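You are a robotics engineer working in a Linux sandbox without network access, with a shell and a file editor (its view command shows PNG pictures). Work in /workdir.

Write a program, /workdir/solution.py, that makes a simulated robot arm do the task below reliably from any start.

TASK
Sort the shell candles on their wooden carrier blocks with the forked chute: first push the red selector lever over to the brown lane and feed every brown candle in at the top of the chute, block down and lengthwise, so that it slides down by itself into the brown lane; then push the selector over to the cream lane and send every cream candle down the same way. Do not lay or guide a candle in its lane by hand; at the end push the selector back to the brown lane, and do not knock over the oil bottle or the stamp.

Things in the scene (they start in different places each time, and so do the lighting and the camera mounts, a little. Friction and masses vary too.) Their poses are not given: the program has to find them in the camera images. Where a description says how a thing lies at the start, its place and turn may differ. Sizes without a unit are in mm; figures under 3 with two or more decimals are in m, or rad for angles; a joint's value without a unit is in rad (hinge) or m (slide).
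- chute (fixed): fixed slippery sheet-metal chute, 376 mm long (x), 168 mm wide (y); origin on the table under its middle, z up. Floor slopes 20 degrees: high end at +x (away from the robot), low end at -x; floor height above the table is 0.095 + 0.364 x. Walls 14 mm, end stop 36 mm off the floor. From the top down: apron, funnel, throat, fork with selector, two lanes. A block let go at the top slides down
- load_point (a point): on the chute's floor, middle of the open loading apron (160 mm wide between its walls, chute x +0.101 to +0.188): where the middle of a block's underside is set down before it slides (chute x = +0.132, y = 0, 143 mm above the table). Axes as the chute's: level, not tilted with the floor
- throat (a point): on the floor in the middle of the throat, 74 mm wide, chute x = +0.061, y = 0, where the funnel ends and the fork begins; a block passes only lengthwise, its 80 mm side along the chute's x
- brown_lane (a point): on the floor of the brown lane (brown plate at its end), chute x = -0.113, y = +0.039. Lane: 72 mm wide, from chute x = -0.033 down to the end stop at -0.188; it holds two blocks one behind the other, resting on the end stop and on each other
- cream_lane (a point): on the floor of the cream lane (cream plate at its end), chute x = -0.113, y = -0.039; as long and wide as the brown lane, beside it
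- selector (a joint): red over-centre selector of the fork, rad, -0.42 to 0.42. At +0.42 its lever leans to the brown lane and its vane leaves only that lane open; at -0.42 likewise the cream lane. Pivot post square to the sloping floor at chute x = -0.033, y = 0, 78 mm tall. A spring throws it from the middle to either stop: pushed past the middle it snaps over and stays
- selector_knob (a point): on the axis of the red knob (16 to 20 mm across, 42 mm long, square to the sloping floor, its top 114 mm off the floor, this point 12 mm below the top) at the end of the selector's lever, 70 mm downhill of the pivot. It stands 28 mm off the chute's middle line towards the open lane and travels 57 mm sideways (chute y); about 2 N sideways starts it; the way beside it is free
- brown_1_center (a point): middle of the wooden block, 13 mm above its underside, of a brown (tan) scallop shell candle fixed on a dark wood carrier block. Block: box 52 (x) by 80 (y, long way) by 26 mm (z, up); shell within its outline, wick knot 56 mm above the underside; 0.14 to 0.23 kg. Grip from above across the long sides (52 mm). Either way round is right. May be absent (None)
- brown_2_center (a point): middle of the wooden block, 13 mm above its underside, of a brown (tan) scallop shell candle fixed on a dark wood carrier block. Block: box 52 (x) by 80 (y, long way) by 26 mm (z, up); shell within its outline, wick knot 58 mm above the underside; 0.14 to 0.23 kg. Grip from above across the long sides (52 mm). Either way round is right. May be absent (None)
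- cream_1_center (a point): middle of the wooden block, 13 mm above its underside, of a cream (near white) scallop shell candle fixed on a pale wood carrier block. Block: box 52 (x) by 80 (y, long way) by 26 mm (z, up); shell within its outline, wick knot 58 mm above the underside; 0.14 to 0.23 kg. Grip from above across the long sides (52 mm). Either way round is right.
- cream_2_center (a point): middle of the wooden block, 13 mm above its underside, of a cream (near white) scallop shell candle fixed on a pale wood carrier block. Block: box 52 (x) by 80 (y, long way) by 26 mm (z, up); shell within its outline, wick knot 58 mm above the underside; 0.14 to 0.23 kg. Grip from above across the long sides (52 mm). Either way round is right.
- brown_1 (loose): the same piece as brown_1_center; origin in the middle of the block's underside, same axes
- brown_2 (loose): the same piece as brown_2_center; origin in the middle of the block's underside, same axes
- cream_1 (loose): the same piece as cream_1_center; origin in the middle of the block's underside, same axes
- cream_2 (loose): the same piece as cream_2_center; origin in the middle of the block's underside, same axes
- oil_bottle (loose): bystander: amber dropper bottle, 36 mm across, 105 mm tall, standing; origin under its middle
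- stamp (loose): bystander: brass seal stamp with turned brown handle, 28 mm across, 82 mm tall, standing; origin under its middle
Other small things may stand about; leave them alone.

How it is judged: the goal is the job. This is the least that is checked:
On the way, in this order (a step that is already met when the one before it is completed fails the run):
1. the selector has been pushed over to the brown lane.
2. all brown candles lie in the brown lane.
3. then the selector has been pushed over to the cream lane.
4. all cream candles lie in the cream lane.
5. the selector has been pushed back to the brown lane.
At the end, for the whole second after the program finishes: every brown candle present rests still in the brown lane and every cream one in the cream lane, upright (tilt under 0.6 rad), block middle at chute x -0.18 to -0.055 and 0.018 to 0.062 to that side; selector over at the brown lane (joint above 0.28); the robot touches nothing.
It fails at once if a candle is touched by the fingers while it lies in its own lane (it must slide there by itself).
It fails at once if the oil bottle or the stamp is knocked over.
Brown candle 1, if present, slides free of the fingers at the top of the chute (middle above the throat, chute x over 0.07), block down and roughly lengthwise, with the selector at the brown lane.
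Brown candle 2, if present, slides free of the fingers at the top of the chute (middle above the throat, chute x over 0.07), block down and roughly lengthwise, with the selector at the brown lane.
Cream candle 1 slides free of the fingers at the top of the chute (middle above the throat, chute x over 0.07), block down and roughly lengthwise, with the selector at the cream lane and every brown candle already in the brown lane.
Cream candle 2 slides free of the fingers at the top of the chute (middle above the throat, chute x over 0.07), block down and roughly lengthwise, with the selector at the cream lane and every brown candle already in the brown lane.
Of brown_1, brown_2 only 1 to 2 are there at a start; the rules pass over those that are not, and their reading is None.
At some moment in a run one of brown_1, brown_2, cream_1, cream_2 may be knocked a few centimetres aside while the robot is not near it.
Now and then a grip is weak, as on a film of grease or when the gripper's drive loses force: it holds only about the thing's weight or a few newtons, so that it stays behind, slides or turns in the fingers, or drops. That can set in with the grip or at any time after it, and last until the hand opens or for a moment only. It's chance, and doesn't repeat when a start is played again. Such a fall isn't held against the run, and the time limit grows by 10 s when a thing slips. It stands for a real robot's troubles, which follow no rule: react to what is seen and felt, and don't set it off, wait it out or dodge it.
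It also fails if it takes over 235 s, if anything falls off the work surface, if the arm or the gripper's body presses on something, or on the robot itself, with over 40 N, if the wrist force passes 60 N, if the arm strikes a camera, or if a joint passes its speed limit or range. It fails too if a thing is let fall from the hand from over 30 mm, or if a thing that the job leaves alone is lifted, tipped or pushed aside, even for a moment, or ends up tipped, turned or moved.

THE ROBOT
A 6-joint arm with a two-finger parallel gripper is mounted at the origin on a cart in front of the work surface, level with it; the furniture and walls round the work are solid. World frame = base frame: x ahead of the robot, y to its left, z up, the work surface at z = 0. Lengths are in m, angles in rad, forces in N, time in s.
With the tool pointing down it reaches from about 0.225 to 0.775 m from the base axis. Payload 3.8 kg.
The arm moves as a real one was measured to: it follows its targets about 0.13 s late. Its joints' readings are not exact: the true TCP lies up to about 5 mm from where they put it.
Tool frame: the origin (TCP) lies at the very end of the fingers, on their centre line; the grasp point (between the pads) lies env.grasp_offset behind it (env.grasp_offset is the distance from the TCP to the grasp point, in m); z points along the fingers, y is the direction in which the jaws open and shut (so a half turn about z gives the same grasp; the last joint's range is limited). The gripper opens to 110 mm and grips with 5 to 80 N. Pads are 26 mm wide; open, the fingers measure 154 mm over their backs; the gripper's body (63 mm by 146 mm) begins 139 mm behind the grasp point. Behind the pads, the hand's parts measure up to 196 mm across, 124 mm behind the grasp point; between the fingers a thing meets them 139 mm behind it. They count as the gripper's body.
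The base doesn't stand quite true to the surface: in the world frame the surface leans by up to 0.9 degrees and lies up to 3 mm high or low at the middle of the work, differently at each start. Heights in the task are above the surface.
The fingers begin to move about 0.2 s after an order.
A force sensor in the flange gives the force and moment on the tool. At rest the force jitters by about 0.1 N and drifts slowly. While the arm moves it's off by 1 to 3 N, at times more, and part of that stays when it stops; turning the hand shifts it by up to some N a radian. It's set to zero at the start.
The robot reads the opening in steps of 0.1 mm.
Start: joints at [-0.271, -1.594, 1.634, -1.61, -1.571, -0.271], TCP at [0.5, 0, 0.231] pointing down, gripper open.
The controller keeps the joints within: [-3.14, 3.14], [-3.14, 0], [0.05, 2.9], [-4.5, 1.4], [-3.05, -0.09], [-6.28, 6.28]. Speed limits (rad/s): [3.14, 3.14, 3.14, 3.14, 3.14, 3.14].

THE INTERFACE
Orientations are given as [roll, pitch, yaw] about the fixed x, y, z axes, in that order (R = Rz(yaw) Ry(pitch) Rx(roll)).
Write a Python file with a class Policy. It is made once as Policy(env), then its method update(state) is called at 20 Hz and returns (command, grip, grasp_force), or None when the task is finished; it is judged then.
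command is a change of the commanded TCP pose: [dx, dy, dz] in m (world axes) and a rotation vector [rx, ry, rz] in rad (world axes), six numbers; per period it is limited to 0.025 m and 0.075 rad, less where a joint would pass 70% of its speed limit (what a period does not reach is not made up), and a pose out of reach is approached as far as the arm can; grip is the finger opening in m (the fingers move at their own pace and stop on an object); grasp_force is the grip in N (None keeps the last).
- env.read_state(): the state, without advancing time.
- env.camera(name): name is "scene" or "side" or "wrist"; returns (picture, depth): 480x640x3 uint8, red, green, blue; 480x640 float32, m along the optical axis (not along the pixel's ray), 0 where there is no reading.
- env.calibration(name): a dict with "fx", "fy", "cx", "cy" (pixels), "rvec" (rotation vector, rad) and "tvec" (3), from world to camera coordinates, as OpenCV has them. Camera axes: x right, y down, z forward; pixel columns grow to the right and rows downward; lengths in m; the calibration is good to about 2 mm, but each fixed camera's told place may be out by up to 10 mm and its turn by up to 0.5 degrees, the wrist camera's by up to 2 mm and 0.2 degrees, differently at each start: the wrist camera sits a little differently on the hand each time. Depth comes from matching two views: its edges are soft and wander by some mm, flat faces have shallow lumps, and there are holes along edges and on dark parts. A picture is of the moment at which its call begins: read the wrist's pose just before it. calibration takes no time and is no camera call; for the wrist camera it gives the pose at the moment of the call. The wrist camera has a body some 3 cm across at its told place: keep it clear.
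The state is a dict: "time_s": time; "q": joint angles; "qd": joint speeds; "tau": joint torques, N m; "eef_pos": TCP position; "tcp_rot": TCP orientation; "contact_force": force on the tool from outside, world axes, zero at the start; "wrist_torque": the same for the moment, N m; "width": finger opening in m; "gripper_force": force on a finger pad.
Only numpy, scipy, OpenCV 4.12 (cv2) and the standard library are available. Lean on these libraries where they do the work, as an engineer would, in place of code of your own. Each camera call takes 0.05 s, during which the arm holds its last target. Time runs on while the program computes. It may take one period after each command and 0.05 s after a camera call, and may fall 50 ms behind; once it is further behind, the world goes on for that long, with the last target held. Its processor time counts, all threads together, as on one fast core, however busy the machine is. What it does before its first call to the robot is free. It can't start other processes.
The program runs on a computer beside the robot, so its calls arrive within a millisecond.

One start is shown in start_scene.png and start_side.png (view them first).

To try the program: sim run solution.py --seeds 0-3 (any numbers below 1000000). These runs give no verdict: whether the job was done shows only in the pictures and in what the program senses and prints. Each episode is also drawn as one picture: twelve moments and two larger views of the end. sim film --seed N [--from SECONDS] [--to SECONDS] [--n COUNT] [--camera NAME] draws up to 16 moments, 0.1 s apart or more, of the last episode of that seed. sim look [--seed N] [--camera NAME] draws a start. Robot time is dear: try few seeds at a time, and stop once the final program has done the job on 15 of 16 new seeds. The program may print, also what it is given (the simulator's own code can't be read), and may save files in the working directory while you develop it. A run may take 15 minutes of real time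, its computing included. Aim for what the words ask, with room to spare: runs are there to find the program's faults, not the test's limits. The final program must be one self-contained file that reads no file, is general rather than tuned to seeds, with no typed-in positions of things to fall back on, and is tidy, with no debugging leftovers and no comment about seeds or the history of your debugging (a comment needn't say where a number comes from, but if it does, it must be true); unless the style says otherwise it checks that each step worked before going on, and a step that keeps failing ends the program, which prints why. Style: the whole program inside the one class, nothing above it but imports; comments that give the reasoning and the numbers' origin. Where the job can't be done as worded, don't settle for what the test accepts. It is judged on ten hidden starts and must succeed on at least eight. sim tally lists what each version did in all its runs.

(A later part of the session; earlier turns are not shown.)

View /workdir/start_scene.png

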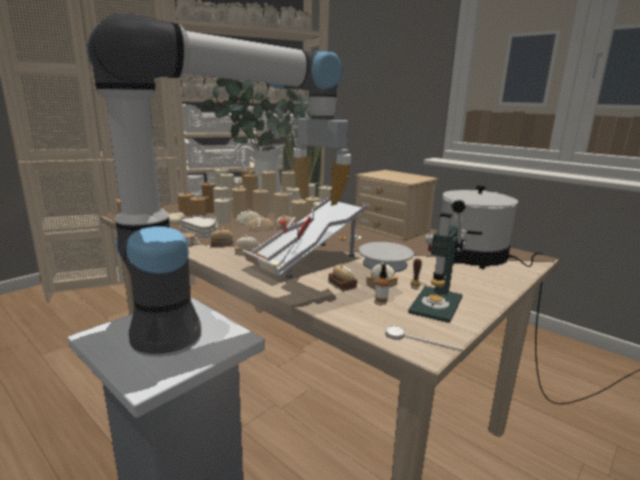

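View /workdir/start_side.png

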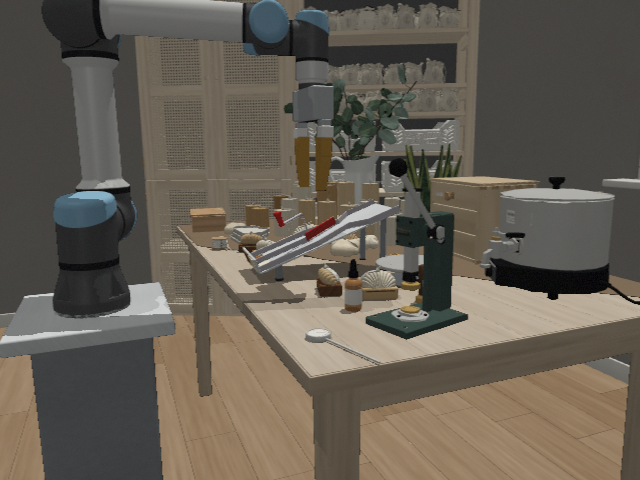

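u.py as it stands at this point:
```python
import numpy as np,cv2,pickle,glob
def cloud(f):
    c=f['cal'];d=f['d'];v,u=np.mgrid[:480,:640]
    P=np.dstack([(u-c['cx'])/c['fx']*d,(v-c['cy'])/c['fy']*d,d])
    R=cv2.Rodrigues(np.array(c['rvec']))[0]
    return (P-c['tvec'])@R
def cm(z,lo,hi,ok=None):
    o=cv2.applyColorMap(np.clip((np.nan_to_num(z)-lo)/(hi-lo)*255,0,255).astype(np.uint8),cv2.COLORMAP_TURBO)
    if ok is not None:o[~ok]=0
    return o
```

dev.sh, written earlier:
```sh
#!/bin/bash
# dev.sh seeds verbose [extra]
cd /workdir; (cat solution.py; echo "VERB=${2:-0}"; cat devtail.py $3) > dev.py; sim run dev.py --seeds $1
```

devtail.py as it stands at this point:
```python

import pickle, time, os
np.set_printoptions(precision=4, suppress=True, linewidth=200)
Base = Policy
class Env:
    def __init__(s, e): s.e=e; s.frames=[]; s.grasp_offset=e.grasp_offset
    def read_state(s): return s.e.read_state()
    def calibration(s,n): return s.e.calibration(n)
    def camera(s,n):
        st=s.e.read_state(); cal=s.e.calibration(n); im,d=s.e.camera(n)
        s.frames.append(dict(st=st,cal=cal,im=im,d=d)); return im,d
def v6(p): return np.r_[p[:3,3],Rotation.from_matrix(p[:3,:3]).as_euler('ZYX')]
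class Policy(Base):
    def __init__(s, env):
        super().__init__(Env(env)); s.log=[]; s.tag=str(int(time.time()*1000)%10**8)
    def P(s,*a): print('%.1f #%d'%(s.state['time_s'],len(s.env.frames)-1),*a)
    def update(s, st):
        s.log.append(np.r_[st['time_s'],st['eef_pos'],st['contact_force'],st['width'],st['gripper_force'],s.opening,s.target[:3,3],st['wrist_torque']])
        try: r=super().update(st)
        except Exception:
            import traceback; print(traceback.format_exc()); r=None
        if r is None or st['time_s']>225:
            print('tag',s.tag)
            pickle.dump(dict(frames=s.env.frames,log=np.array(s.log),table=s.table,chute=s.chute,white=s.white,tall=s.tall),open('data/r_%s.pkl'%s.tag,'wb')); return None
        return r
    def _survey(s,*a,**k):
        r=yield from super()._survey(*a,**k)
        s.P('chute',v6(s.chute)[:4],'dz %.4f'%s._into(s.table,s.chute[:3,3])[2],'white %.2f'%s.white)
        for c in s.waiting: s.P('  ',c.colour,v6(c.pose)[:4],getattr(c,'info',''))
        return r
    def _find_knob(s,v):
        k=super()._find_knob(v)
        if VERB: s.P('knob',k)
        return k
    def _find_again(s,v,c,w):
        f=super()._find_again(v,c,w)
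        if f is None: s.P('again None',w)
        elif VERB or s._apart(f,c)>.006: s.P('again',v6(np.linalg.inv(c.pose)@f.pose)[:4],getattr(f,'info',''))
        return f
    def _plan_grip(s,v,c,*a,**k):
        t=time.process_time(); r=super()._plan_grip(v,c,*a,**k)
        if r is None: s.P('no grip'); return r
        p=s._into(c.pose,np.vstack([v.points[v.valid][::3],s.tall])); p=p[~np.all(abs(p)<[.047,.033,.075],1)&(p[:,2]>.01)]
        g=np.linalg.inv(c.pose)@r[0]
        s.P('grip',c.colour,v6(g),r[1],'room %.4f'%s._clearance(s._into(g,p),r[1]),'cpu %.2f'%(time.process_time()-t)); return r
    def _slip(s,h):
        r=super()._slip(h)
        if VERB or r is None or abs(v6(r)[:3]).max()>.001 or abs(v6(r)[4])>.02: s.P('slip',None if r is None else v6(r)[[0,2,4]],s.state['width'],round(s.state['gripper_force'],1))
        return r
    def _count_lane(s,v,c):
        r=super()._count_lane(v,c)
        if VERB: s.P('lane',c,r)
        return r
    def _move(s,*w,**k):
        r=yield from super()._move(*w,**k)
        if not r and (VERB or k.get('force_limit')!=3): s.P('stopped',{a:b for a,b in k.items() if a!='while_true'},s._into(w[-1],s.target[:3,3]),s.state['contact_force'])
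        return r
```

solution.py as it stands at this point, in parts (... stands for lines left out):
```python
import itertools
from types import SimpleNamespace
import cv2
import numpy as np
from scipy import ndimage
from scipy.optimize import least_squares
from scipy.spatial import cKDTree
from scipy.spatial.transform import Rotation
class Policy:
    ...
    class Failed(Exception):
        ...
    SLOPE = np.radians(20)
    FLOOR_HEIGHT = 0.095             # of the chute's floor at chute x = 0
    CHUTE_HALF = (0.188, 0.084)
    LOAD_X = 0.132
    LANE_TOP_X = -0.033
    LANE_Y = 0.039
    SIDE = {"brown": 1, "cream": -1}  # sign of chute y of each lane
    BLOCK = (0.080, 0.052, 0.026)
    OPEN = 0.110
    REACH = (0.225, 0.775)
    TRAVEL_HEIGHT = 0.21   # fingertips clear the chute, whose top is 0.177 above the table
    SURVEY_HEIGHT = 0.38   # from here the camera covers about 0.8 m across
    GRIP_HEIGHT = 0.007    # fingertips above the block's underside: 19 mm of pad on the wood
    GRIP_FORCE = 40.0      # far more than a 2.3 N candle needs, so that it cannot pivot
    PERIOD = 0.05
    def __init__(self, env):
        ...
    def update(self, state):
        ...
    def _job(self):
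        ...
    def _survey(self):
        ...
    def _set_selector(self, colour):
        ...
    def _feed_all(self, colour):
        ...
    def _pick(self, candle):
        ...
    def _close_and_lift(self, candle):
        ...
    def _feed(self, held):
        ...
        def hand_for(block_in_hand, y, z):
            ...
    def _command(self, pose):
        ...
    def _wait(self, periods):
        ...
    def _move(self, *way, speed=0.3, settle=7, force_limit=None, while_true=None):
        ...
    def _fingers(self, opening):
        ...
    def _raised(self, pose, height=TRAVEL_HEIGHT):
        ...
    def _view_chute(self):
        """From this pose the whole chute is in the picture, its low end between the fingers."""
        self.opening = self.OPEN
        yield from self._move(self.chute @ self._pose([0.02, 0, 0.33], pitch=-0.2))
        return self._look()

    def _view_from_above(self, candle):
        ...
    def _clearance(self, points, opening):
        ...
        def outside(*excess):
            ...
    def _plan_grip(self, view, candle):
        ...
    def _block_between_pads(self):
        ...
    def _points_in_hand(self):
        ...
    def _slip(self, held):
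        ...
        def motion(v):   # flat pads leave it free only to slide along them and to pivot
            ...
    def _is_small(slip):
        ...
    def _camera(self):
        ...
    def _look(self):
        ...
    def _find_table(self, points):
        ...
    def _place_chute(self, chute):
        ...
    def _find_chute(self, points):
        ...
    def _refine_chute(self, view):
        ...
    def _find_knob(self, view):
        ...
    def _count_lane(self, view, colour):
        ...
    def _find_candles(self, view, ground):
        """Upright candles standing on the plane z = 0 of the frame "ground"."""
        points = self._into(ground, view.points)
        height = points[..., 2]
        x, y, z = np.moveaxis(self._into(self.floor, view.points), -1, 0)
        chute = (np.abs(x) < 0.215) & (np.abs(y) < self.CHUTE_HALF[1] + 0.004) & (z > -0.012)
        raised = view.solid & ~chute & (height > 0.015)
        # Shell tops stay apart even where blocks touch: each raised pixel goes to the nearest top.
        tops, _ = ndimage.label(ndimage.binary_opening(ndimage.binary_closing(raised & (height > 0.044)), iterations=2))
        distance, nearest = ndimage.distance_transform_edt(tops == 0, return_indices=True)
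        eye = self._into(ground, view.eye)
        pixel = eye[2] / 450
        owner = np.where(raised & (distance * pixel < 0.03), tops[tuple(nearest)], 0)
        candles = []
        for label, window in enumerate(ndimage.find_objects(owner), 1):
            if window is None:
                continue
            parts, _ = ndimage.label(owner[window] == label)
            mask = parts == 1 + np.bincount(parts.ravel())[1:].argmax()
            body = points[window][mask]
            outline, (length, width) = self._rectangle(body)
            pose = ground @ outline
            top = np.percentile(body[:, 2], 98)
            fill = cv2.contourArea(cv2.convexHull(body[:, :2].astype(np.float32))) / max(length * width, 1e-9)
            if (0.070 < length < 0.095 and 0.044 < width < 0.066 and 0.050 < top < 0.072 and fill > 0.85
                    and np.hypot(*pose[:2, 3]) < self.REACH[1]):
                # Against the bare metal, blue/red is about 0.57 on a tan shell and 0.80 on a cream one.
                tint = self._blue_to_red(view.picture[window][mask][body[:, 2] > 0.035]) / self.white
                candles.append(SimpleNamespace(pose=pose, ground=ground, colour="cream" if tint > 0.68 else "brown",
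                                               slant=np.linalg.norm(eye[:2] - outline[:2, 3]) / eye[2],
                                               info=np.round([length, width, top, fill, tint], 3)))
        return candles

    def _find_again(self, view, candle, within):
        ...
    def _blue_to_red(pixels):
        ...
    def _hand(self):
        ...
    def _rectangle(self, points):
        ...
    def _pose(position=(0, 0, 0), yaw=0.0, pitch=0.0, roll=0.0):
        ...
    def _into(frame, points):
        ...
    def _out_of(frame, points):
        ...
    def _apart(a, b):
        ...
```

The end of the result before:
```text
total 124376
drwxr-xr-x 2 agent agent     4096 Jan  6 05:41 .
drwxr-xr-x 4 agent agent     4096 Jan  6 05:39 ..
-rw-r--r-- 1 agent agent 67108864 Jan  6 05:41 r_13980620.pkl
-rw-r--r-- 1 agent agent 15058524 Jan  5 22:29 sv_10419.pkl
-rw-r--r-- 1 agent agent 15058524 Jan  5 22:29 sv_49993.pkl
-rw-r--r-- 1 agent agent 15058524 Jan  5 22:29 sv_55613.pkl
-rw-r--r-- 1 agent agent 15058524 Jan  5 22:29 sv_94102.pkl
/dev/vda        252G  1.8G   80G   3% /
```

```bash
cd /workdir; python3 - <<'E'
import pickle,os
u=pickle._Unpickler(open('data/r_13980620.pkl','rb'))
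try:u.load()
except Exception as e:print(e)
fr=[v for v in u.memo.values() if isinstance(v,dict) and 'd' in v]
print(len(fr));os.makedirs('data/a0',exist_ok=True)
for i,f in enumerate(fr):pickle.dump(f,open(f'data/a0/{i:03d}.pkl','wb'))
os.remove('data/r_13980620.pkl')
s=open('devtail.py').read()
s=s.replace("pickle.dump(dict(frames=s.env.frames,log=np.array(s.log),table=s.table,chute=s.chute,white=s.white,tall=s.tall),open('data/r_%s.pkl'%s.tag,'wb')); return None",
"""os.makedirs('data/'+s.tag)
            for i,f in enumerate(s.env.frames): pickle.dump(f,open('data/%s/%03d.pkl'%(s.tag,i),'wb'))
            pickle.dump(dict(log=np.array(s.log),table=s.table,chute=s.chute,white=s.white,tall=s.tall),open('data/%s/meta'%s.tag,'wb')); return None""")
open('devtail.py','w').write(s)
s=open('solution.py').read()
s=s.replace("""        raised = view.solid & ~chute & (height > 0.015)
""","""        other = ndimage.binary_dilation(view.valid & (chute | (height > 0.075)), iterations=4)
        raised = view.valid & ~other & (height > 0.017)
""")
s=s.replace("            if (0.070 < length","            #DBG\n            if (0.070 < length")
open('solution.py','w').write(s)
E
cat > off.py <<'E'
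from u import *
import os
np.set_printoptions(precision=4,suppress=True,linewidth=200)
from scipy.spatial.transform import Rotation
def v6(p): return np.r_[p[:3,3],Rotation.from_matrix(p[:3,:3]).as_euler('ZYX')]
class FE:
    def __init__(s,f):s.f=f
    def read_state(s):return s.f['st']
    def calibration(s,n):return s.f['cal']
    def camera(s,n):return s.f['im'],s.f['d']
def load(tag): return [pickle.load(open(x,'rb')) for x in sorted(glob.glob(f'data/{tag}/*.pkl'))]
def pol(f,dbg='pass',tag=None):
    ns={};exec(open('solution.py').read().replace('#DBG',dbg),ns);p=ns['Policy'](FE(f))
    if tag:
        m=pickle.load(open(f'data/{tag}/meta','rb'));p.table=m['table'];p._place_chute(m['chute']);p.white=m['white'];p.tall=m['tall'];p.log=m['log']
    return p
def look(p,f):p.env.f=f;return p._look()
E
cat > a2.py <<'E'
from off import *
F=load('a0');p=pol(F[0],"0.05<length<.12 and print('     ',np.round([*pose[:2,3],np.arctan2(pose[1,0],pose[0,0]),length,width,top,fill,np.linalg.norm(eye[:2] - outline[:2, 3]) / eye[2]],4))")
V=[look(p,f) for f in F[:4]]
pts=np.vstack([v.points[v.solid][::3] for v in V[:3]]);p._find_table(pts);p._find_chute(pts);print(v6(p.chute));p._refine_chute(V[3]);print(v6(p.chute))
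for i in [0,1,2,6,8,9,17,18,19,20,27,29,30]:
    print(i);c=p._find_candles(look(p,F[i]),p.table);print('  n',len(c))
ims=[]
for i in (3,24):
    v=look(p,F[i]);q=p._into(p.floor,v.points[v.valid]);c=v.picture[v.valid]
    im=np.zeros((480,1000,3),np.uint8);h=im.copy()
    k=(abs(q[:,0])<.24)&(abs(q[:,1])<.115);q,c=q[k],c[k];cc=cm(q[:,2:3],-.02,.08)[:,0]
    for j in np.argsort(q[:,2]):
        pt=(int(500+q[j,0]*2000),int(240-q[j,1]*2000));cv2.circle(im,pt,2,c[j,::-1].tolist(),-1);cv2.circle(h,pt,2,cc[j].tolist(),-1)
    for a in (im,h):
        cv2.rectangle(a,(100,72),(900,408),(0,255,0));cv2.line(a,(0,240),(1000,240),(0,255,0))
        for x in (-.033,.061,.101):cv2.line(a,(int(500+x/.94*2000),0),(int(500+x/.94*2000),480),(255,0,0))
    ims.append(np.hstack([im,h]))
ims.append(cv2.resize(np.hstack([F[i]['im'][...,::-1] for i in (3,9,12)]),(2000,500)))
cv2.imwrite('m.png',np.vstack(ims))
E
python3 a2.py
```

View /workdir/m.png

```text

31
[ 0.5576  0.0872  0.0102 -0.1396 -0.0038  0.0127]
[ 0.5548  0.0857  0.0086 -0.1053 -0.0042  0.0126]
0
      [ 0.4922 -0.05   -0.881   0.0855  0.0527  0.06    0.9263  0.2923]
      [ 0.4618 -0.1475 -0.2945  0.0848  0.0549  0.0602  0.9179  0.2265]
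  n 2
1
      [ 0.7044  0.2794 -1.3921  0.0745  0.07    0.0485  0.8278  0.3542]
      [0.5609 0.3633 0.1275 0.0797 0.0701 0.057  0.8729 0.4849]
      [ 0.4975 -0.0495 -0.891   0.0812  0.0545  0.059   0.9557  0.3168]
      [ 0.4661 -0.148  -0.291   0.0825  0.0556  0.0587  0.9264  0.4798]
      [ 0.453   0.2623 -1.3824  0.0812  0.0529  0.0586  0.8693  0.4217]
      [ 0.4319 -0.2535  1.0667  0.0582  0.0382  0.0669  0.7824  0.6619]
  n 3
2
      [0.68   0.6085 1.5621 0.0529 0.0305 0.045  0.7773 0.4876]
      [0.6735 0.4932 1.5484 0.0608 0.0437 0.0496 0.8276 0.3101]
      [ 0.6337  0.6696 -0.2662  0.0714  0.0477  0.0672  0.7854  0.5639]
      [0.566  0.3595 0.1469 0.0797 0.0522 0.0583 0.9449 0.0252]
      [ 0.5011 -0.0451 -0.9183  0.0766  0.0545  0.057   0.7238  0.6729]
      [ 0.4554  0.265  -1.3804  0.0805  0.0529  0.0572  0.9428  0.2343]
  n 2
6
      [0.5661 0.3605 0.1644 0.0801 0.0541 0.0582 0.9327 0.0088]
      [ 0.4562  0.2637 -1.3752  0.0811  0.053   0.0578  0.9285  0.3487]
  n 2
8
      [ 0.5379  0.3579 -1.5164  0.0523  0.0306  0.0519  0.8986  0.2705]
      [ 0.4544  0.2655 -1.3757  0.08    0.0524  0.0573  0.9581  0.0186]
  n 1
9
      [ 0.4565  0.2655 -1.3644  0.0839  0.0545  0.0566  0.932   0.2938]
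  n 1
17
      [0.5658 0.3596 0.1517 0.0801 0.0535 0.0572 0.9458 0.0084]
  n 1
18
      [ 0.6782  0.4902 -1.4689  0.0553  0.0353  0.05    0.6482  0.4665]
      [ 0.7101  0.266  -1.3373  0.0716  0.05    0.0496  0.7939  0.3344]
      [0.5638 0.3579 0.1583 0.0857 0.0552 0.058  0.923  0.3   ]
  n 1
19
      [0.5659 0.36   0.1117 0.0808 0.0536 0.0584 0.9326 0.0121]
  n 1
20
      [ 0.6796  0.491  -1.5065  0.057   0.0421  0.0508  0.6706  0.4833]
      [ 0.7073  0.2666 -1.394   0.0678  0.0447  0.0496  0.796   0.3182]
      [0.5643 0.3584 0.1491 0.0862 0.0553 0.0581 0.9182 0.2976]
  n 1
27
      [ 0.4955 -0.0468 -0.9129  0.084   0.0594  0.0592  0.8994  0.2373]
      [ 0.4629 -0.1476 -0.2837  0.0801  0.0534  0.0597  0.9616  0.011 ]
  n 2
29
      [ 0.4959 -0.048  -0.8907  0.0818  0.0542  0.0587  0.9471  0.005 ]
      [ 0.465  -0.1479 -0.2946  0.0811  0.054   0.0594  0.9699  0.2445]
  n 2
30
      [ 0.6536 -0.0731 -1.4183  0.1024  0.0496  0.051   0.5951  0.4967]
      [ 0.4282 -0.2439 -0.6046  0.0514  0.0417  0.0709  0.7246  0.5818]
      [ 0.4607 -0.1464 -0.3054  0.0929  0.0556  0.0575  0.8983  0.4423]
      [ 0.4931 -0.044  -0.895   0.0973  0.0562  0.0573  0.872   0.5948]
  n 1
```

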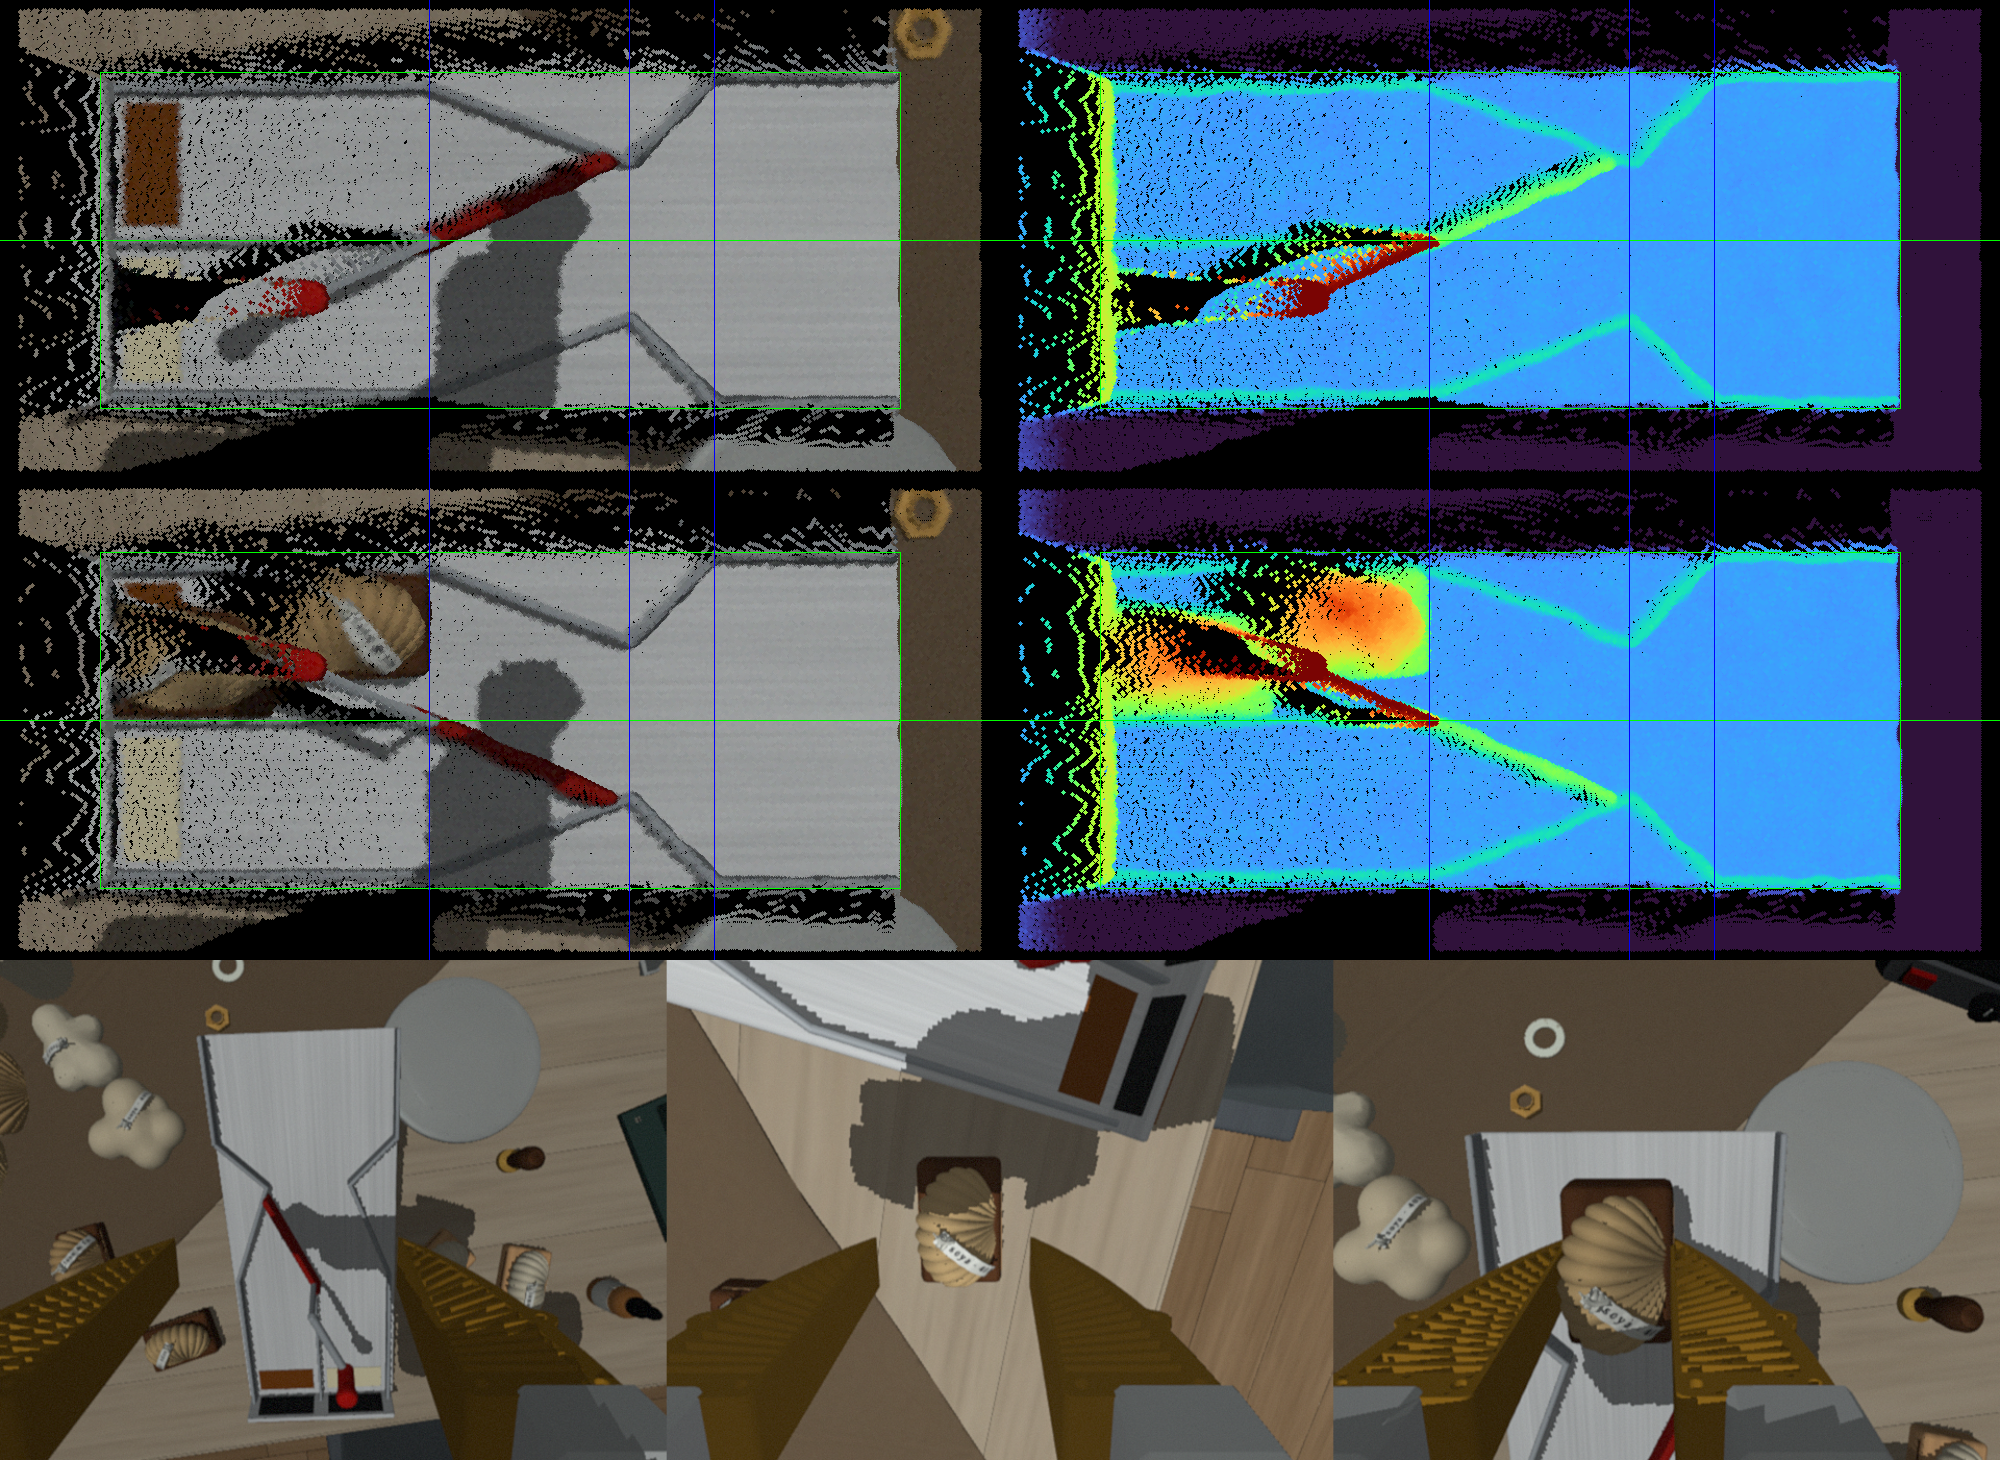

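```bash
cd /workdir; python3 - <<'E'
s=open('solution.py').read()
def rep(a,b):
    global s
    assert s.count(a)==1,a
    s=s.replace(a,b)
rep("self._pose([0.02, 0, 0.33], pitch=-0.2)","self._pose([-0.03, 0, 0.32], pitch=-0.33)")
rep("""            if (0.070 < length < 0.095 and 0.044 < width < 0.066 and 0.050 < top < 0.072 and fill > 0.85
                    and np.hypot(*pose[:2, 3]) < self.REACH[1]):
""","""            # Seen at a slant, the outline grows by the candle's own depth shadow. Loose shells
            # without a block are lower, and round: they fill less than 0.84 of their rectangle.
            slant = np.linalg.norm(eye[:2] - outline[:2, 3]) / eye[2]
            excess = np.subtract((length, width), self.BLOCK[:2])
            if (excess.min() > -0.008 and excess.max() < 0.008 + 0.035 * slant and 0.053 < top < 0.070
                    and fill > 0.88 - 0.06 * slant and np.hypot(*pose[:2, 3]) < self.REACH[1]):
""")
rep("slant=np.linalg.norm(eye[:2] - outline[:2, 3]) / eye[2],","slant=slant,")
open('solution.py','w').write(s)
E
time ./dev.sh 1-4 0
```

```text
seed 1: ran (82.93 s, 0.17 s of it while the program computed)
  peaks (forces smoothed over 0.04 s; joint_speed as a share of its limit): {'wrist_N': 8.51, 'joint_speed': 0.43}
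  printed:
    6.3 #3 chute [0.552  0.1146 0.0035 0.1198] dz -0.0006 white 0.96
    6.3 #3    brown [ 0.5688 -0.1693  0.0035  0.8   ] [0.079 0.054 0.059 0.952 0.6  ]
    6.3 #3    cream [0.4533 0.333  0.0052 0.8806] [0.083 0.055 0.058 0.925 0.795]
    6.3 #3    cream [ 0.4811  0.4668  0.0053 -0.3009] [0.083 0.058 0.058 0.891 0.797]
    6.3 #3    brown [ 0.4912 -0.0582  0.0043 -0.8895] [0.088 0.054 0.06  0.89  0.55 ]
    14.7 #6 grip brown [0.     0.     0.0072 0.     0.25   0.    ] 0.076 room 0.0076 cpu 0.03
    17.1 #7 again [-0.0088  0.0016 -0.      0.007 ] [0.095 0.057 0.058 0.895 0.579]
    27.9 #12 grip brown [-0.     0.     0.007  0.     0.     0.   ] 0.066 room 0.0106 cpu 0.03
    48.2 #20 again [ 0.0193  0.0687  0.     -0.0107] [0.083 0.058 0.059 0.901 0.796]
    49.1 #21 grip cream [ 0.     0.     0.007 -0.     0.    -0.   ] 0.076 room 0.0508 cpu 0.03
    51.5 #22 again [-0.0068  0.0001  0.      0.0167] [0.088 0.056 0.059 0.915 0.802]
    63.1 #27 grip cream [ 0.     0.     0.007 -0.     0.     0.   ] 0.076 room 0.0208 cpu 0.02
    Done: {'brown': 2, 'cream': 2}
    tag 14653168
seed 2: stopped at 163.92 s: the program stopped with an error, or used up its computing time (163.92 s, 1.32 s of it while the program computed)
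  peaks (forces smoothed over 0.04 s; joint_speed as a share of its limit): {'wrist_N': 10.5, 'joint_speed': 0.51}
  printed:
    Traceback (most recent call last):
      File "/workdir/dev.py", line 545, in update
        os.makedirs('data/'+s.tag)
        ~~~~~~~~~~~^^^^^^^^^^^^^^^
    FileExistsError: [Errno 17] File exists: 'data/14653169'
    6.3 #3 chute [ 0.5749  0.1254  0.0035 -0.0791] dz -0.0009 white 1.03
    6.3 #3    brown [ 0.6     0.3513  0.0073 -1.2529] [0.081 0.053 0.058 0.941 0.565]
    6.3 #3    brown [ 0.5619 -0.1627  0.0008  1.4333] [0.081 0.053 0.059 0.933 0.534]
    6.3 #3    cream [ 0.5088  0.3523  0.0065 -1.405 ] [0.082 0.053 0.059 0.936 0.79 ]
    6.3 #3    cream [ 0.522  -0.0142  0.0022  0.2388] [0.083 0.059 0.06  0.912 0.789]
    14.8 #6 grip brown [ 0.      0.      0.0078 -0.      0.     -0.1   ] 0.076 room 0.0083 cpu 0.04
    28.6 #12 grip brown [ 0.    -0.     0.007 -0.     0.    -0.   ] 0.076 room 0.0230 cpu 0.03
    34.6 #14 slip None 0.043680000000000004 5.6
    The candle slipped on lifting: setting it down to grip again.
    38.6 #15 grip brown [0.    0.    0.007 0.    0.    0.   ] 0.076 room 0.0223 cpu 0.04
    59.7 #23 grip cream [0.    0.    0.007 0.    0.    0.   ] 0.076 room 0.0507 cpu 0.03
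    73.8 #29 again [-0.0195  0.0434  0.     -0.003 ] [0.081 0.054 0.06  0.951 0.79 ]
    74.7 #30 grip cream [-0.012 -0.     0.017  0.    -0.25   0.3  ] 0.066 room -0.0064 cpu 0.12
    78.3 #31 stopped {'speed': 0.06, 'force_limit': 8} [ 0.     -0.0008  0.0074] [-0.7    -6.4004  0.9453]
    81.0 #32 grip cream [-0.012  0.     0.017  0.    -0.25   0.3  ] 0.066 room -0.0071 cpu 0.11
    84.6 #33 stopped {'speed': 0.06, 'force_limit': 8} [ 0.0001 -0.0005  0.0103] [ 0.6061 -5.2882 -3.1235]
    87.3 #34 grip cream [-0.012  0.     0.017  0.    -0.25   0.3  ] 0.066 room -0.0069 cpu 0.10
    91.0 #35 stopped {'speed': 0.06, 'force_limit': 8} [ 0.     -0.0007  0.0074] [-1.013  -6.2292  1.8983]
    98.9 #39 chute [ 0.5749  0.1254  0.0035 -0.0791] dz -0.0009 white 1.03
    98.9 #39    cream [0.492  0.0208 0.0024 0.2119] [0.08  0.056 0.058 0.933 0.793]
    100.9 #40 grip cream [-0.012  0.     0.017  0.    -0.25   0.3  ] 0.066 room -0.0073 cpu 0.08
    104.6 #41 stopped {'speed': 0.06, 'force_limit': 8} [ 0.0001 -0.0008  0.0074] [-0.819  -4.8877  1.5424]
    107.2 #42 grip cream [-0.012  0.     0.017  0.    -0.25   0.3  ] 0.066 room -0.0067 cpu 0.12
    110.9 #43 stopped {'speed': 0.06, 'force_limit': 8} [ 0.0001 -0.0008  0.0074] [-0.7983 -5.214   1.1847]
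    113.6 #44 grip cream [-0.012  0.     0.017 -0.    -0.25   0.3  ] 0.066 room -0.0074 cpu 0.10
    117.2 #45 stopped {'speed': 0.06, 'force_limit': 8} [ 0.0001 -0.0005  0.0103] [ 0.5701 -4.6495 -3.1761]
    119.9 #46 grip cream [-0.012  0.     0.017  0.    -0.25   0.3  ] 0.066 room -0.0074 cpu 0.12
    123.6 #47 stopped {'speed': 0.06, 'force_limit': 8} [ 0.0001 -0.0005  0.0103] [ 0.1254 -5.2279 -3.086 ]
    131.5 #51 chute [ 0.5749  0.1254  0.0035 -0.0791] dz -0.0009 white 1.03
    131.5 #51    cream [0.4911 0.0208 0.0024 0.2118] [0.08  0.055 0.059 0.939 0.792]
    133.5 #52 grip cream [-0.012  0.     0.017  0.    -0.25   0.3  ] 0.066 room -0.0078 cpu 0.09
    137.1 #53 stopped {'speed': 0.06, 'force_limit': 8} [ 0.0001 -0.0005  0.0103] [ 0.2876 -4.7002 -3.2596]
    139.8 #54 grip cream [-0.012 -0.     0.017  0.    -0.25   0.3  ] 0.066 room -0.0068 cpu 0.10
    143.4 #55 stopped {'speed': 0.06, 'force_limit': 8} [ 0.0001 -0.0005  0.0103] [ 0.0617 -4.7068 -3.3501]
    146.1 #56 grip cream [-0.012  0.     0.017  0.    -0.25   0.3  ] 0.066 room -0.0070 cpu 0.11
    149.7 #57 stopped {'speed': 0.06, 'force_limit': 8} [ 0.0001 -0.0005  0.0102] [ 0.3007 -4.9899 -2.8127]
    152.3 #58 grip cream [-0.012  0.     0.017  0.    -0.25   0.3  ] 0.066 room -0.0073 cpu 0.11
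    156.0 #59 stopped {'speed': 0.06, 'force_limit': 8} [ 0.0002 -0.0006  0.0103] [ 0.4553 -5.8387 -3.6756]
    163.9 #63 chute [ 0.5749  0.1254  0.0035 -0.0791] dz -0.0009 white 1.03
    163.9 #63    cream [0.492  0.0201 0.0024 0.197 ] [0.081 0.055 0.058 0.931 0.792]
    Stopped: could not get 2 cream candle(s) into their lane
    tag 14653169
seed 3: ran (109.12 s, 0.47 s of it while the program computed)
  peaks (forces smoothed over 0.04 s; joint_speed as a share of its limit): {'wrist_N': 8.6, 'joint_speed': 0.51}
  printed:
    6.4 #3 chute [0.5768 0.0941 0.0027 0.0447] dz -0.0002 white 1.02
    6.4 #3    brown [0.592  0.3879 0.0054 1.2034] [0.081 0.054 0.059 0.953 0.549]
    6.4 #3    cream [ 0.5288 -0.2176 -0.0005  1.1529] [0.081 0.055 0.06  0.968 0.812]
    6.4 #3    cream [ 0.4476 -0.1216 -0.0014 -0.9623] [0.085 0.057 0.061 0.915 0.815]
    6.4 #3    brown [ 0.3785  0.3469  0.0007 -0.7497] [0.082 0.059 0.058 0.898 0.588]
    15.0 #6 grip brown [-0.     0.     0.007 -0.     0.    -0.   ] 0.076 room 0.0615 cpu 0.04
    17.7 #7 again [-0.0057  0.003   0.      0.0032] [0.088 0.058 0.06  0.892 0.571]
    29.1 #12 grip brown [ 0.     0.     0.007 -0.     0.     0.   ] 0.076 room 0.0894 cpu 0.03
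    49.5 #20 again [ 0.0486  0.0426 -0.     -0.0193] [0.082 0.058 0.061 0.934 0.807]
    50.5 #21 grip cream [ 0.012 -0.     0.017 -0.     0.25   0.3  ] 0.066 room -0.0016 cpu 0.07
    53.2 #22 again None 0.01
    56.0 #23 grip cream [ 0.012 -0.     0.017  0.     0.25   0.3  ] 0.066 room -0.0023 cpu 0.07
    58.8 #24 again None 0.01
    61.6 #25 grip cream [0.012 0.    0.017 0.    0.25  0.3  ] 0.066 room -0.0021 cpu 0.06
    64.3 #26 again None 0.01
    68.9 #28 grip cream [ 0.     0.     0.007 -0.     0.    -0.   ] 0.076 room 0.0150 cpu 0.03
    74.3 #31 slip [-0.0009 -0.      0.0776] 0.04977 40.0
    76.6 #32 slip [-0.0017  0.0002  0.0212] 0.04977 40.0
    85.7 #36 chute [0.5768 0.0941 0.0027 0.0447] dz -0.0002 white 1.02
    85.7 #36    cream [ 0.5117 -0.1574 -0.0003  1.0952] [0.08  0.055 0.06  0.955 0.815]
    88.3 #37 grip cream [ 0.     0.     0.007  0.     0.    -0.   ] 0.076 room 0.0902 cpu 0.03
    Done: {'brown': 2, 'cream': 2}
    tag 14653169
seed 4: ran (74.34 s, 0.14 s of it while the program computed)
  peaks (forces smoothed over 0.04 s; joint_speed as a share of its limit): {'wrist_N': 7.82, 'joint_speed': 0.42}
  printed:
    6.3 #3 chute [ 0.5855  0.0949  0.0018 -0.0778] dz 0.0013 white 1.10
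    6.3 #3    brown [0.5576 0.3562 0.0006 0.7061] [0.083 0.054 0.059 0.935 0.537]
    6.3 #3    cream [ 0.5392 -0.1134  0.0006 -0.9055] [0.081 0.055 0.06  0.95  0.747]
    14.8 #6 grip brown [-0.    -0.     0.007 -0.     0.     0.   ] 0.076 room 0.0369 cpu 0.03
    22.1 #10 slip [ 0.0003 -0.003  -0.0309] 0.049245000000000004 40.0
    34.5 #14 grip cream [0.    0.    0.007 0.    0.    0.   ] 0.076 room 0.0275 cpu 0.04
    51.3 #22 chute [ 0.5855  0.0949  0.0018 -0.0778] dz 0.0013 white 1.10
    51.3 #22    cream [ 0.3739  0.3735  0.0012 -1.1963] [0.084 0.066 0.061 0.877 0.786]
    53.0 #23 again [-0.0004  0.0073  0.     -0.0321] [0.083 0.055 0.063 0.949 0.747]
    53.0 #23 grip cream [ 0.     0.     0.007  0.     0.    -0.   ] 0.076 room 0.0798 cpu 0.03
    Done: {'brown': 1, 'cream': 2}
    tag 14653754
seed 1 drawn, picture: /workdir/pics/film_9_1.png
seed 2 drawn, picture: /workdir/pics/film_9_2.png
seed 3 drawn, picture: /workdir/pics/film_9_3.png
seed 4 drawn, picture: /workdir/pics/film_9_4.png
4 run

real	2m36.597s
user	0m0.046s
sys	0m0.000s
```

```bash
cd /workdir; sed -i 's/s.tag=str(int(time.time()\*1000)%10\*\*8)/s.tag=os.urandom(3).hex()/' devtail.py; cat > a3.py <<'E'
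from off import *
A=load('14653169');B=load('14653754')
L=pickle.load(open('data/14653754/meta','rb'))['log']
for r in L[(L[:,0]>18.3)&(L[:,0]<24.5)][::2]:print(r[:10].round(4))
ims=[A[i]['im'] for i in (21,22,31)]+[B[i]['im'] for i in (2,3,-1)]
cv2.imwrite('m.png',np.vstack([np.hstack(ims[:3]),np.hstack(ims[3:])])[...,::-1])
E
python3 a3.py; sim film --seed 2 --from 73 --to 79 --n 6 --camera wrist;  sim film --seed 2 --from 32.5 --to 35.5 --n 8 --camera wrist
```

View /workdir/m.png

```text
[18.3417  0.5589  0.3563  0.0206  2.7746 -1.8678 -0.2181  0.076   0.      0.076 ]
[18.4417  0.5589  0.3563  0.0146  2.1263 -1.4489  0.5458  0.076   0.      0.076 ]
[18.5417  0.5588  0.3562  0.0098  2.0672 -1.1013 -0.1238  0.076   0.      0.076 ]
[18.6417  0.5588  0.3562  0.0079  2.1203 -1.4495 -0.0883  0.076   0.      0.076 ]
[18.7417  0.5588  0.3563  0.0076  2.0706 -1.2194  0.0287  0.076   0.      0.076 ]
[18.8417  0.5589  0.3563  0.0076  1.8099 -1.3007  0.3218  0.076   0.      0.076 ]
[18.9417  0.5589  0.3563  0.0076  1.8527 -1.5124  0.3948  0.076   0.      0.    ]
[19.0417  0.5589  0.3563  0.0076  1.9193 -1.3371  0.5014  0.076   0.      0.    ]
[19.1417  0.5589  0.3563  0.0076  1.9417 -1.3501  0.3106  0.0669  0.      0.    ]
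[19.2417  0.5589  0.3563  0.0076  1.9578 -1.3395  0.095   0.0499 39.9751  0.    ]
[19.3417  0.5588  0.3563  0.0075  1.7975 -1.4287  0.3046  0.0499 39.9752  0.    ]
[19.4917  0.5588  0.3563  0.0076  2.2716 -1.3604 -0.9641  0.0499 39.9746  0.    ]
[19.5917  0.5586  0.3562  0.009   2.0273 -1.174  -2.7847  0.0499 39.9745  0.    ]
[19.6917  0.5586  0.3562  0.0145  2.1012 -1.8688 -2.2954  0.0499 39.9749  0.    ]
[19.7917  0.5588  0.3562  0.0219  1.4296 -1.1945 -1.8217  0.0499 39.975   0.    ]
[19.8917  0.559   0.3563  0.0272  2.2154 -1.1388 -0.9343  0.0499 39.9749  0.    ]
[19.9917  0.5589  0.3563  0.029   2.26   -1.1388 -1.828   0.0499 39.9745  0.    ]
[20.1417  0.5587  0.3562  0.03    2.3925 -0.5624 -3.0681  0.0499 39.975   0.    ]
[20.2417  0.5585  0.3561  0.0357  2.1658 -0.904  -3.4875  0.0499 39.9749  0.    ]
[20.3417  0.5586  0.3561  0.0494  1.2908 -1.6869 -2.7366  0.0499 39.9747  0.    ]
[20.4417  0.5588  0.3562  0.0714  2.9869 -1.1562 -3.4541  0.0499 39.9748  0.    ]
[20.5417  0.5592  0.3563  0.0996  2.1015 -2.175  -2.5663  0.0499 39.9748  0.    ]
[20.6417  0.56    0.356   0.1287  1.147  -0.0517 -0.615   0.0499 39.9748  0.    ]
[20.7417  0.5642  0.3524  0.1532  0.7269 -0.4841 -0.7709  0.0504 21.0159  0.    ]
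[20.8417  0.5741  0.3436  0.1697  0.494   0.1709 -0.7449  0.0492 40.0016  0.    ]
[20.9417  0.5901  0.3291  0.1776 -0.4015 -0.9061 -1.6783  0.0492 39.997   0.    ]
[21.0417  0.6104  0.3105  0.1794 -0.9059 -0.9081 -2.1986  0.0492 39.9963  0.    ]
[21.1417  0.632   0.2908  0.1795  0.3732 -0.2581 -1.4656  0.0492 39.9961  0.    ]
[21.2417  0.6539  0.2709  0.1793 -0.7647 -0.0741 -1.5841  0.0492 39.9962  0.    ]
[21.3417  0.6754  0.2508  0.1791  0.1166  0.8875 -3.1936  0.0492 39.9967  0.    ]
[21.4417  0.6931  0.2293  0.1787  1.019   0.9555 -2.5764  0.0492 39.9977  0.    ]
[21.5417  0.7047  0.2052  0.1784 -0.5939  1.4527 -3.2831  0.0492 39.9987  0.    ]
[21.6417  0.7098  0.1783  0.1781  0.2555  1.2137 -3.196   0.0492 39.9993  0.    ]
[21.7417  0.7098  0.1492  0.1778 -1.4604  0.9631 -4.0707  0.0492 39.9994  0.    ]
[21.8417  0.7083  0.1222  0.1775 -1.5629  0.0728 -3.3136  0.0492 39.9993  0.    ]
[21.9417  0.7069  0.1022  0.1773 -1.0341 -0.8208 -2.0995  0.0492 39.9993  0.    ]
[22.0417  0.706   0.0905  0.1772 -0.0805  0.0029 -2.8968  0.0492 39.9995  0.    ]
[22.1417  0.7056  0.0864  0.177  -0.4053  0.0223 -2.979   0.0492 39.9993  0.    ]
[22.2917  0.7057  0.0856  0.1766 -0.5035  0.4393 -2.5116  0.0492 39.9994  0.    ]
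[22.3917  0.7069  0.0855  0.1733  0.124   0.6695 -1.9238  0.0492 39.9993  0.    ]
[22.4917  0.7091  0.0853  0.167  -0.2985  0.867  -2.6616  0.0492 39.9993  0.    ]
[22.5917  0.7107  0.0851  0.1621  0.0702  0.2045 -3.8586  0.0492 39.9995  0.    ]
[22.6917  0.7113  0.0851  0.1603 -0.2644  0.3225 -3.1557  0.0492 39.9993  0.    ]
[22.7917  0.7114  0.0851  0.16   -0.4146  0.5395 -2.6318  0.0492 39.9995  0.    ]
[22.8917  0.7117  0.0851  0.1595 -0.2699 -0.0369 -2.3996  0.0492 39.9993  0.    ]
[22.9917  0.712   0.0851  0.1585 -0.4611  0.5186 -2.6204  0.0492 39.9993  0.    ]
[23.0917  0.7124  0.085   0.1574 -0.6824  0.2686 -2.2885  0.0492 39.9995  0.    ]
[23.1917  0.7128  0.085   0.1563 -0.6099  0.4851 -2.4218  0.0492 39.9993  0.    ]
[23.2917  0.7132  0.085   0.1551 -0.754   0.6498 -2.1482  0.0492 39.9994  0.    ]
[23.3917  0.7136  0.0849  0.154  -0.5907 -0.0355 -2.5795  0.0492 39.9994  0.    ]
[23.4917  0.7141  0.0849  0.1534 -4.2451  0.8258  4.9508  0.0494 40.0086  0.    ]
[23.5917  0.714   0.0849  0.1535 -1.087   0.3665  0.1714  0.0492 40.0001  0.    ]
[23.6917  0.7138  0.0849  0.1535 -1.1818  0.1938 -0.6928  0.0492 39.9995  0.085 ]
[23.7917  0.7138  0.0849  0.1535 -1.1693  0.1473 -0.5387  0.0492 39.9994  0.085 ]
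[23.8917  0.7138  0.0849  0.1534 -0.8321  0.3844 -0.7389  0.0585  0.      0.085 ]
[23.9917  0.7138  0.0849  0.1535 -0.5505  0.3141 -1.0032  0.0812  0.      0.085 ]
[24.0917  0.7138  0.0849  0.1534 -1.0091  0.3402 -0.5348  0.0845  0.      0.085 ]
[24.1917  0.7138  0.0849  0.1534 -0.5113  0.2517 -0.729   0.0849  0.      0.085 ]
[24.2917  0.7138  0.0849  0.1535 -0.6778  0.1619 -0.7529  0.0849  0.      0.085 ]
[24.3917  0.7138  0.0849  0.1535 -0.7076  0.2187 -0.8946  0.085   0.      0.085 ]
[24.4917  0.7138  0.0849  0.1535 -0.8737  0.2595 -0.7143  0.085   0.      0.085 ]
picture: /workdir/pics/part_0_2.png
picture: /workdir/pics/part_1_2.png
```

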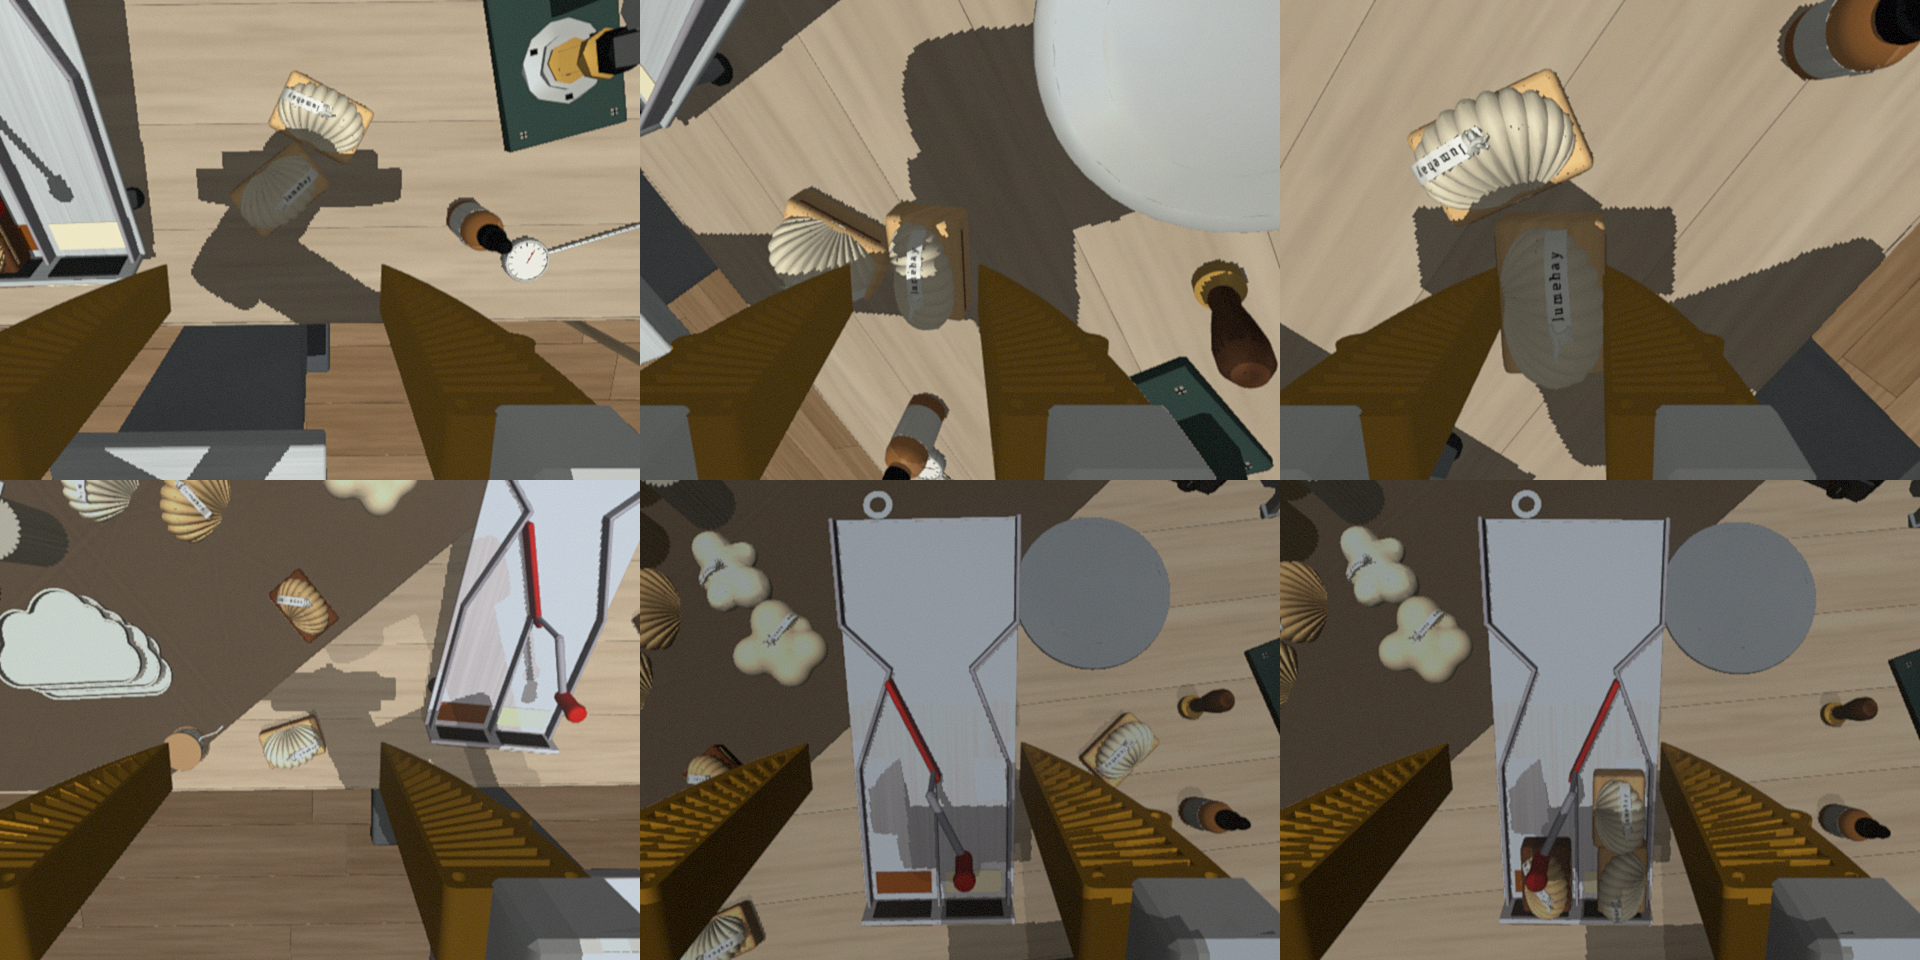

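```bash
cd /workdir; cp solution.py v1.py; cat > a4.py <<'E'
from off import *
from scipy.optimize import least_squares
S=[]
for tag in ('14653168','14653169','14653754'):
    F=load(tag);p=pol(F[0],tag=tag)
    for f in F:
        if f['st']['width']<.1:continue
        v=look(p,f)
        for c in p._find_candles(v,p.table):
            q=p._into(c.pose,v.points[v.solid]);q=q[(abs(q[:,0])<.046)&(abs(q[:,1])<.032)&(q[:,2]>.008)&(q[:,2]<.07)]
            if q[q[:,2]>.05,1].mean()<0:q=q*[-1,-1,1]
            S.append(q[::max(1,len(q)//300)])
print(len(S))
def sdf(q,m):
    e=abs(q-[0,0,.013])-[.04,.026,.013];b=np.linalg.norm(np.maximum(e,0),axis=1)+np.minimum(e.max(1),0)
    r=(q-[0,m[0],m[1]])@Rotation.from_euler('x',m[5]).as_matrix();a=m[2:5]
    k0=np.linalg.norm(r/a,axis=1);k1=np.linalg.norm(r/a/a,axis=1)
    return np.minimum(b,k0*(k0-1)/k1)
m=np.array([.002,.035,.04,.025,.024,0.3])
for it in range(4):
    A=np.vstack(S);m=least_squares(lambda m:sdf(A,m),m,loss='soft_l1',f_scale=.002,x_scale=[1,1,1,1,1,30]).x
    print(m,np.std(sdf(A,m)))
    for i,q in enumerate(S):
        T=lambda v:p._into(p._pose([v[0],v[1],0],v[2]),q)
        v=least_squares(lambda v:sdf(T(v),m),np.zeros(3),loss='soft_l1',f_scale=.002,x_scale=[1,1,30]).x;S[i]=T(v)
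print(np.array([np.mean(abs(sdf(q,m))<.003) for q in S]).round(2))
E
python3 a4.py
```

```text
60
[-0.0026  0.0229  0.0462  0.0382  0.0216  1.1153] 0.0023150122557437872
[-0.0027  0.0238  0.0449  0.0376  0.021   1.1109] 0.0019049372804860124
[-0.0025  0.0251  0.044   0.0364  0.0205  1.0943] 0.0018905894895600646
[-0.0024  0.0258  0.0434  0.0357  0.0202  1.0823] 0.001884658854632976
[0.93 0.94 0.82 0.95 0.95 0.95 0.99 0.97 0.96 0.9  0.94 0.93 0.95 0.98 0.96 0.94 0.97 0.96 0.9  0.95 0.51 0.86 0.88 0.9  0.89 0.87 0.93 0.86 0.92 0.89 0.91 0.82 0.74 0.95 0.97 0.97 0.94 0.96 0.95
 0.95 0.94 0.77 0.97 0.94 0.71 0.97 0.93 0.97 0.97 0.79 0.96 0.83 0.89 0.89 0.93 0.53 0.89 0.92 0.96 0.94]
```

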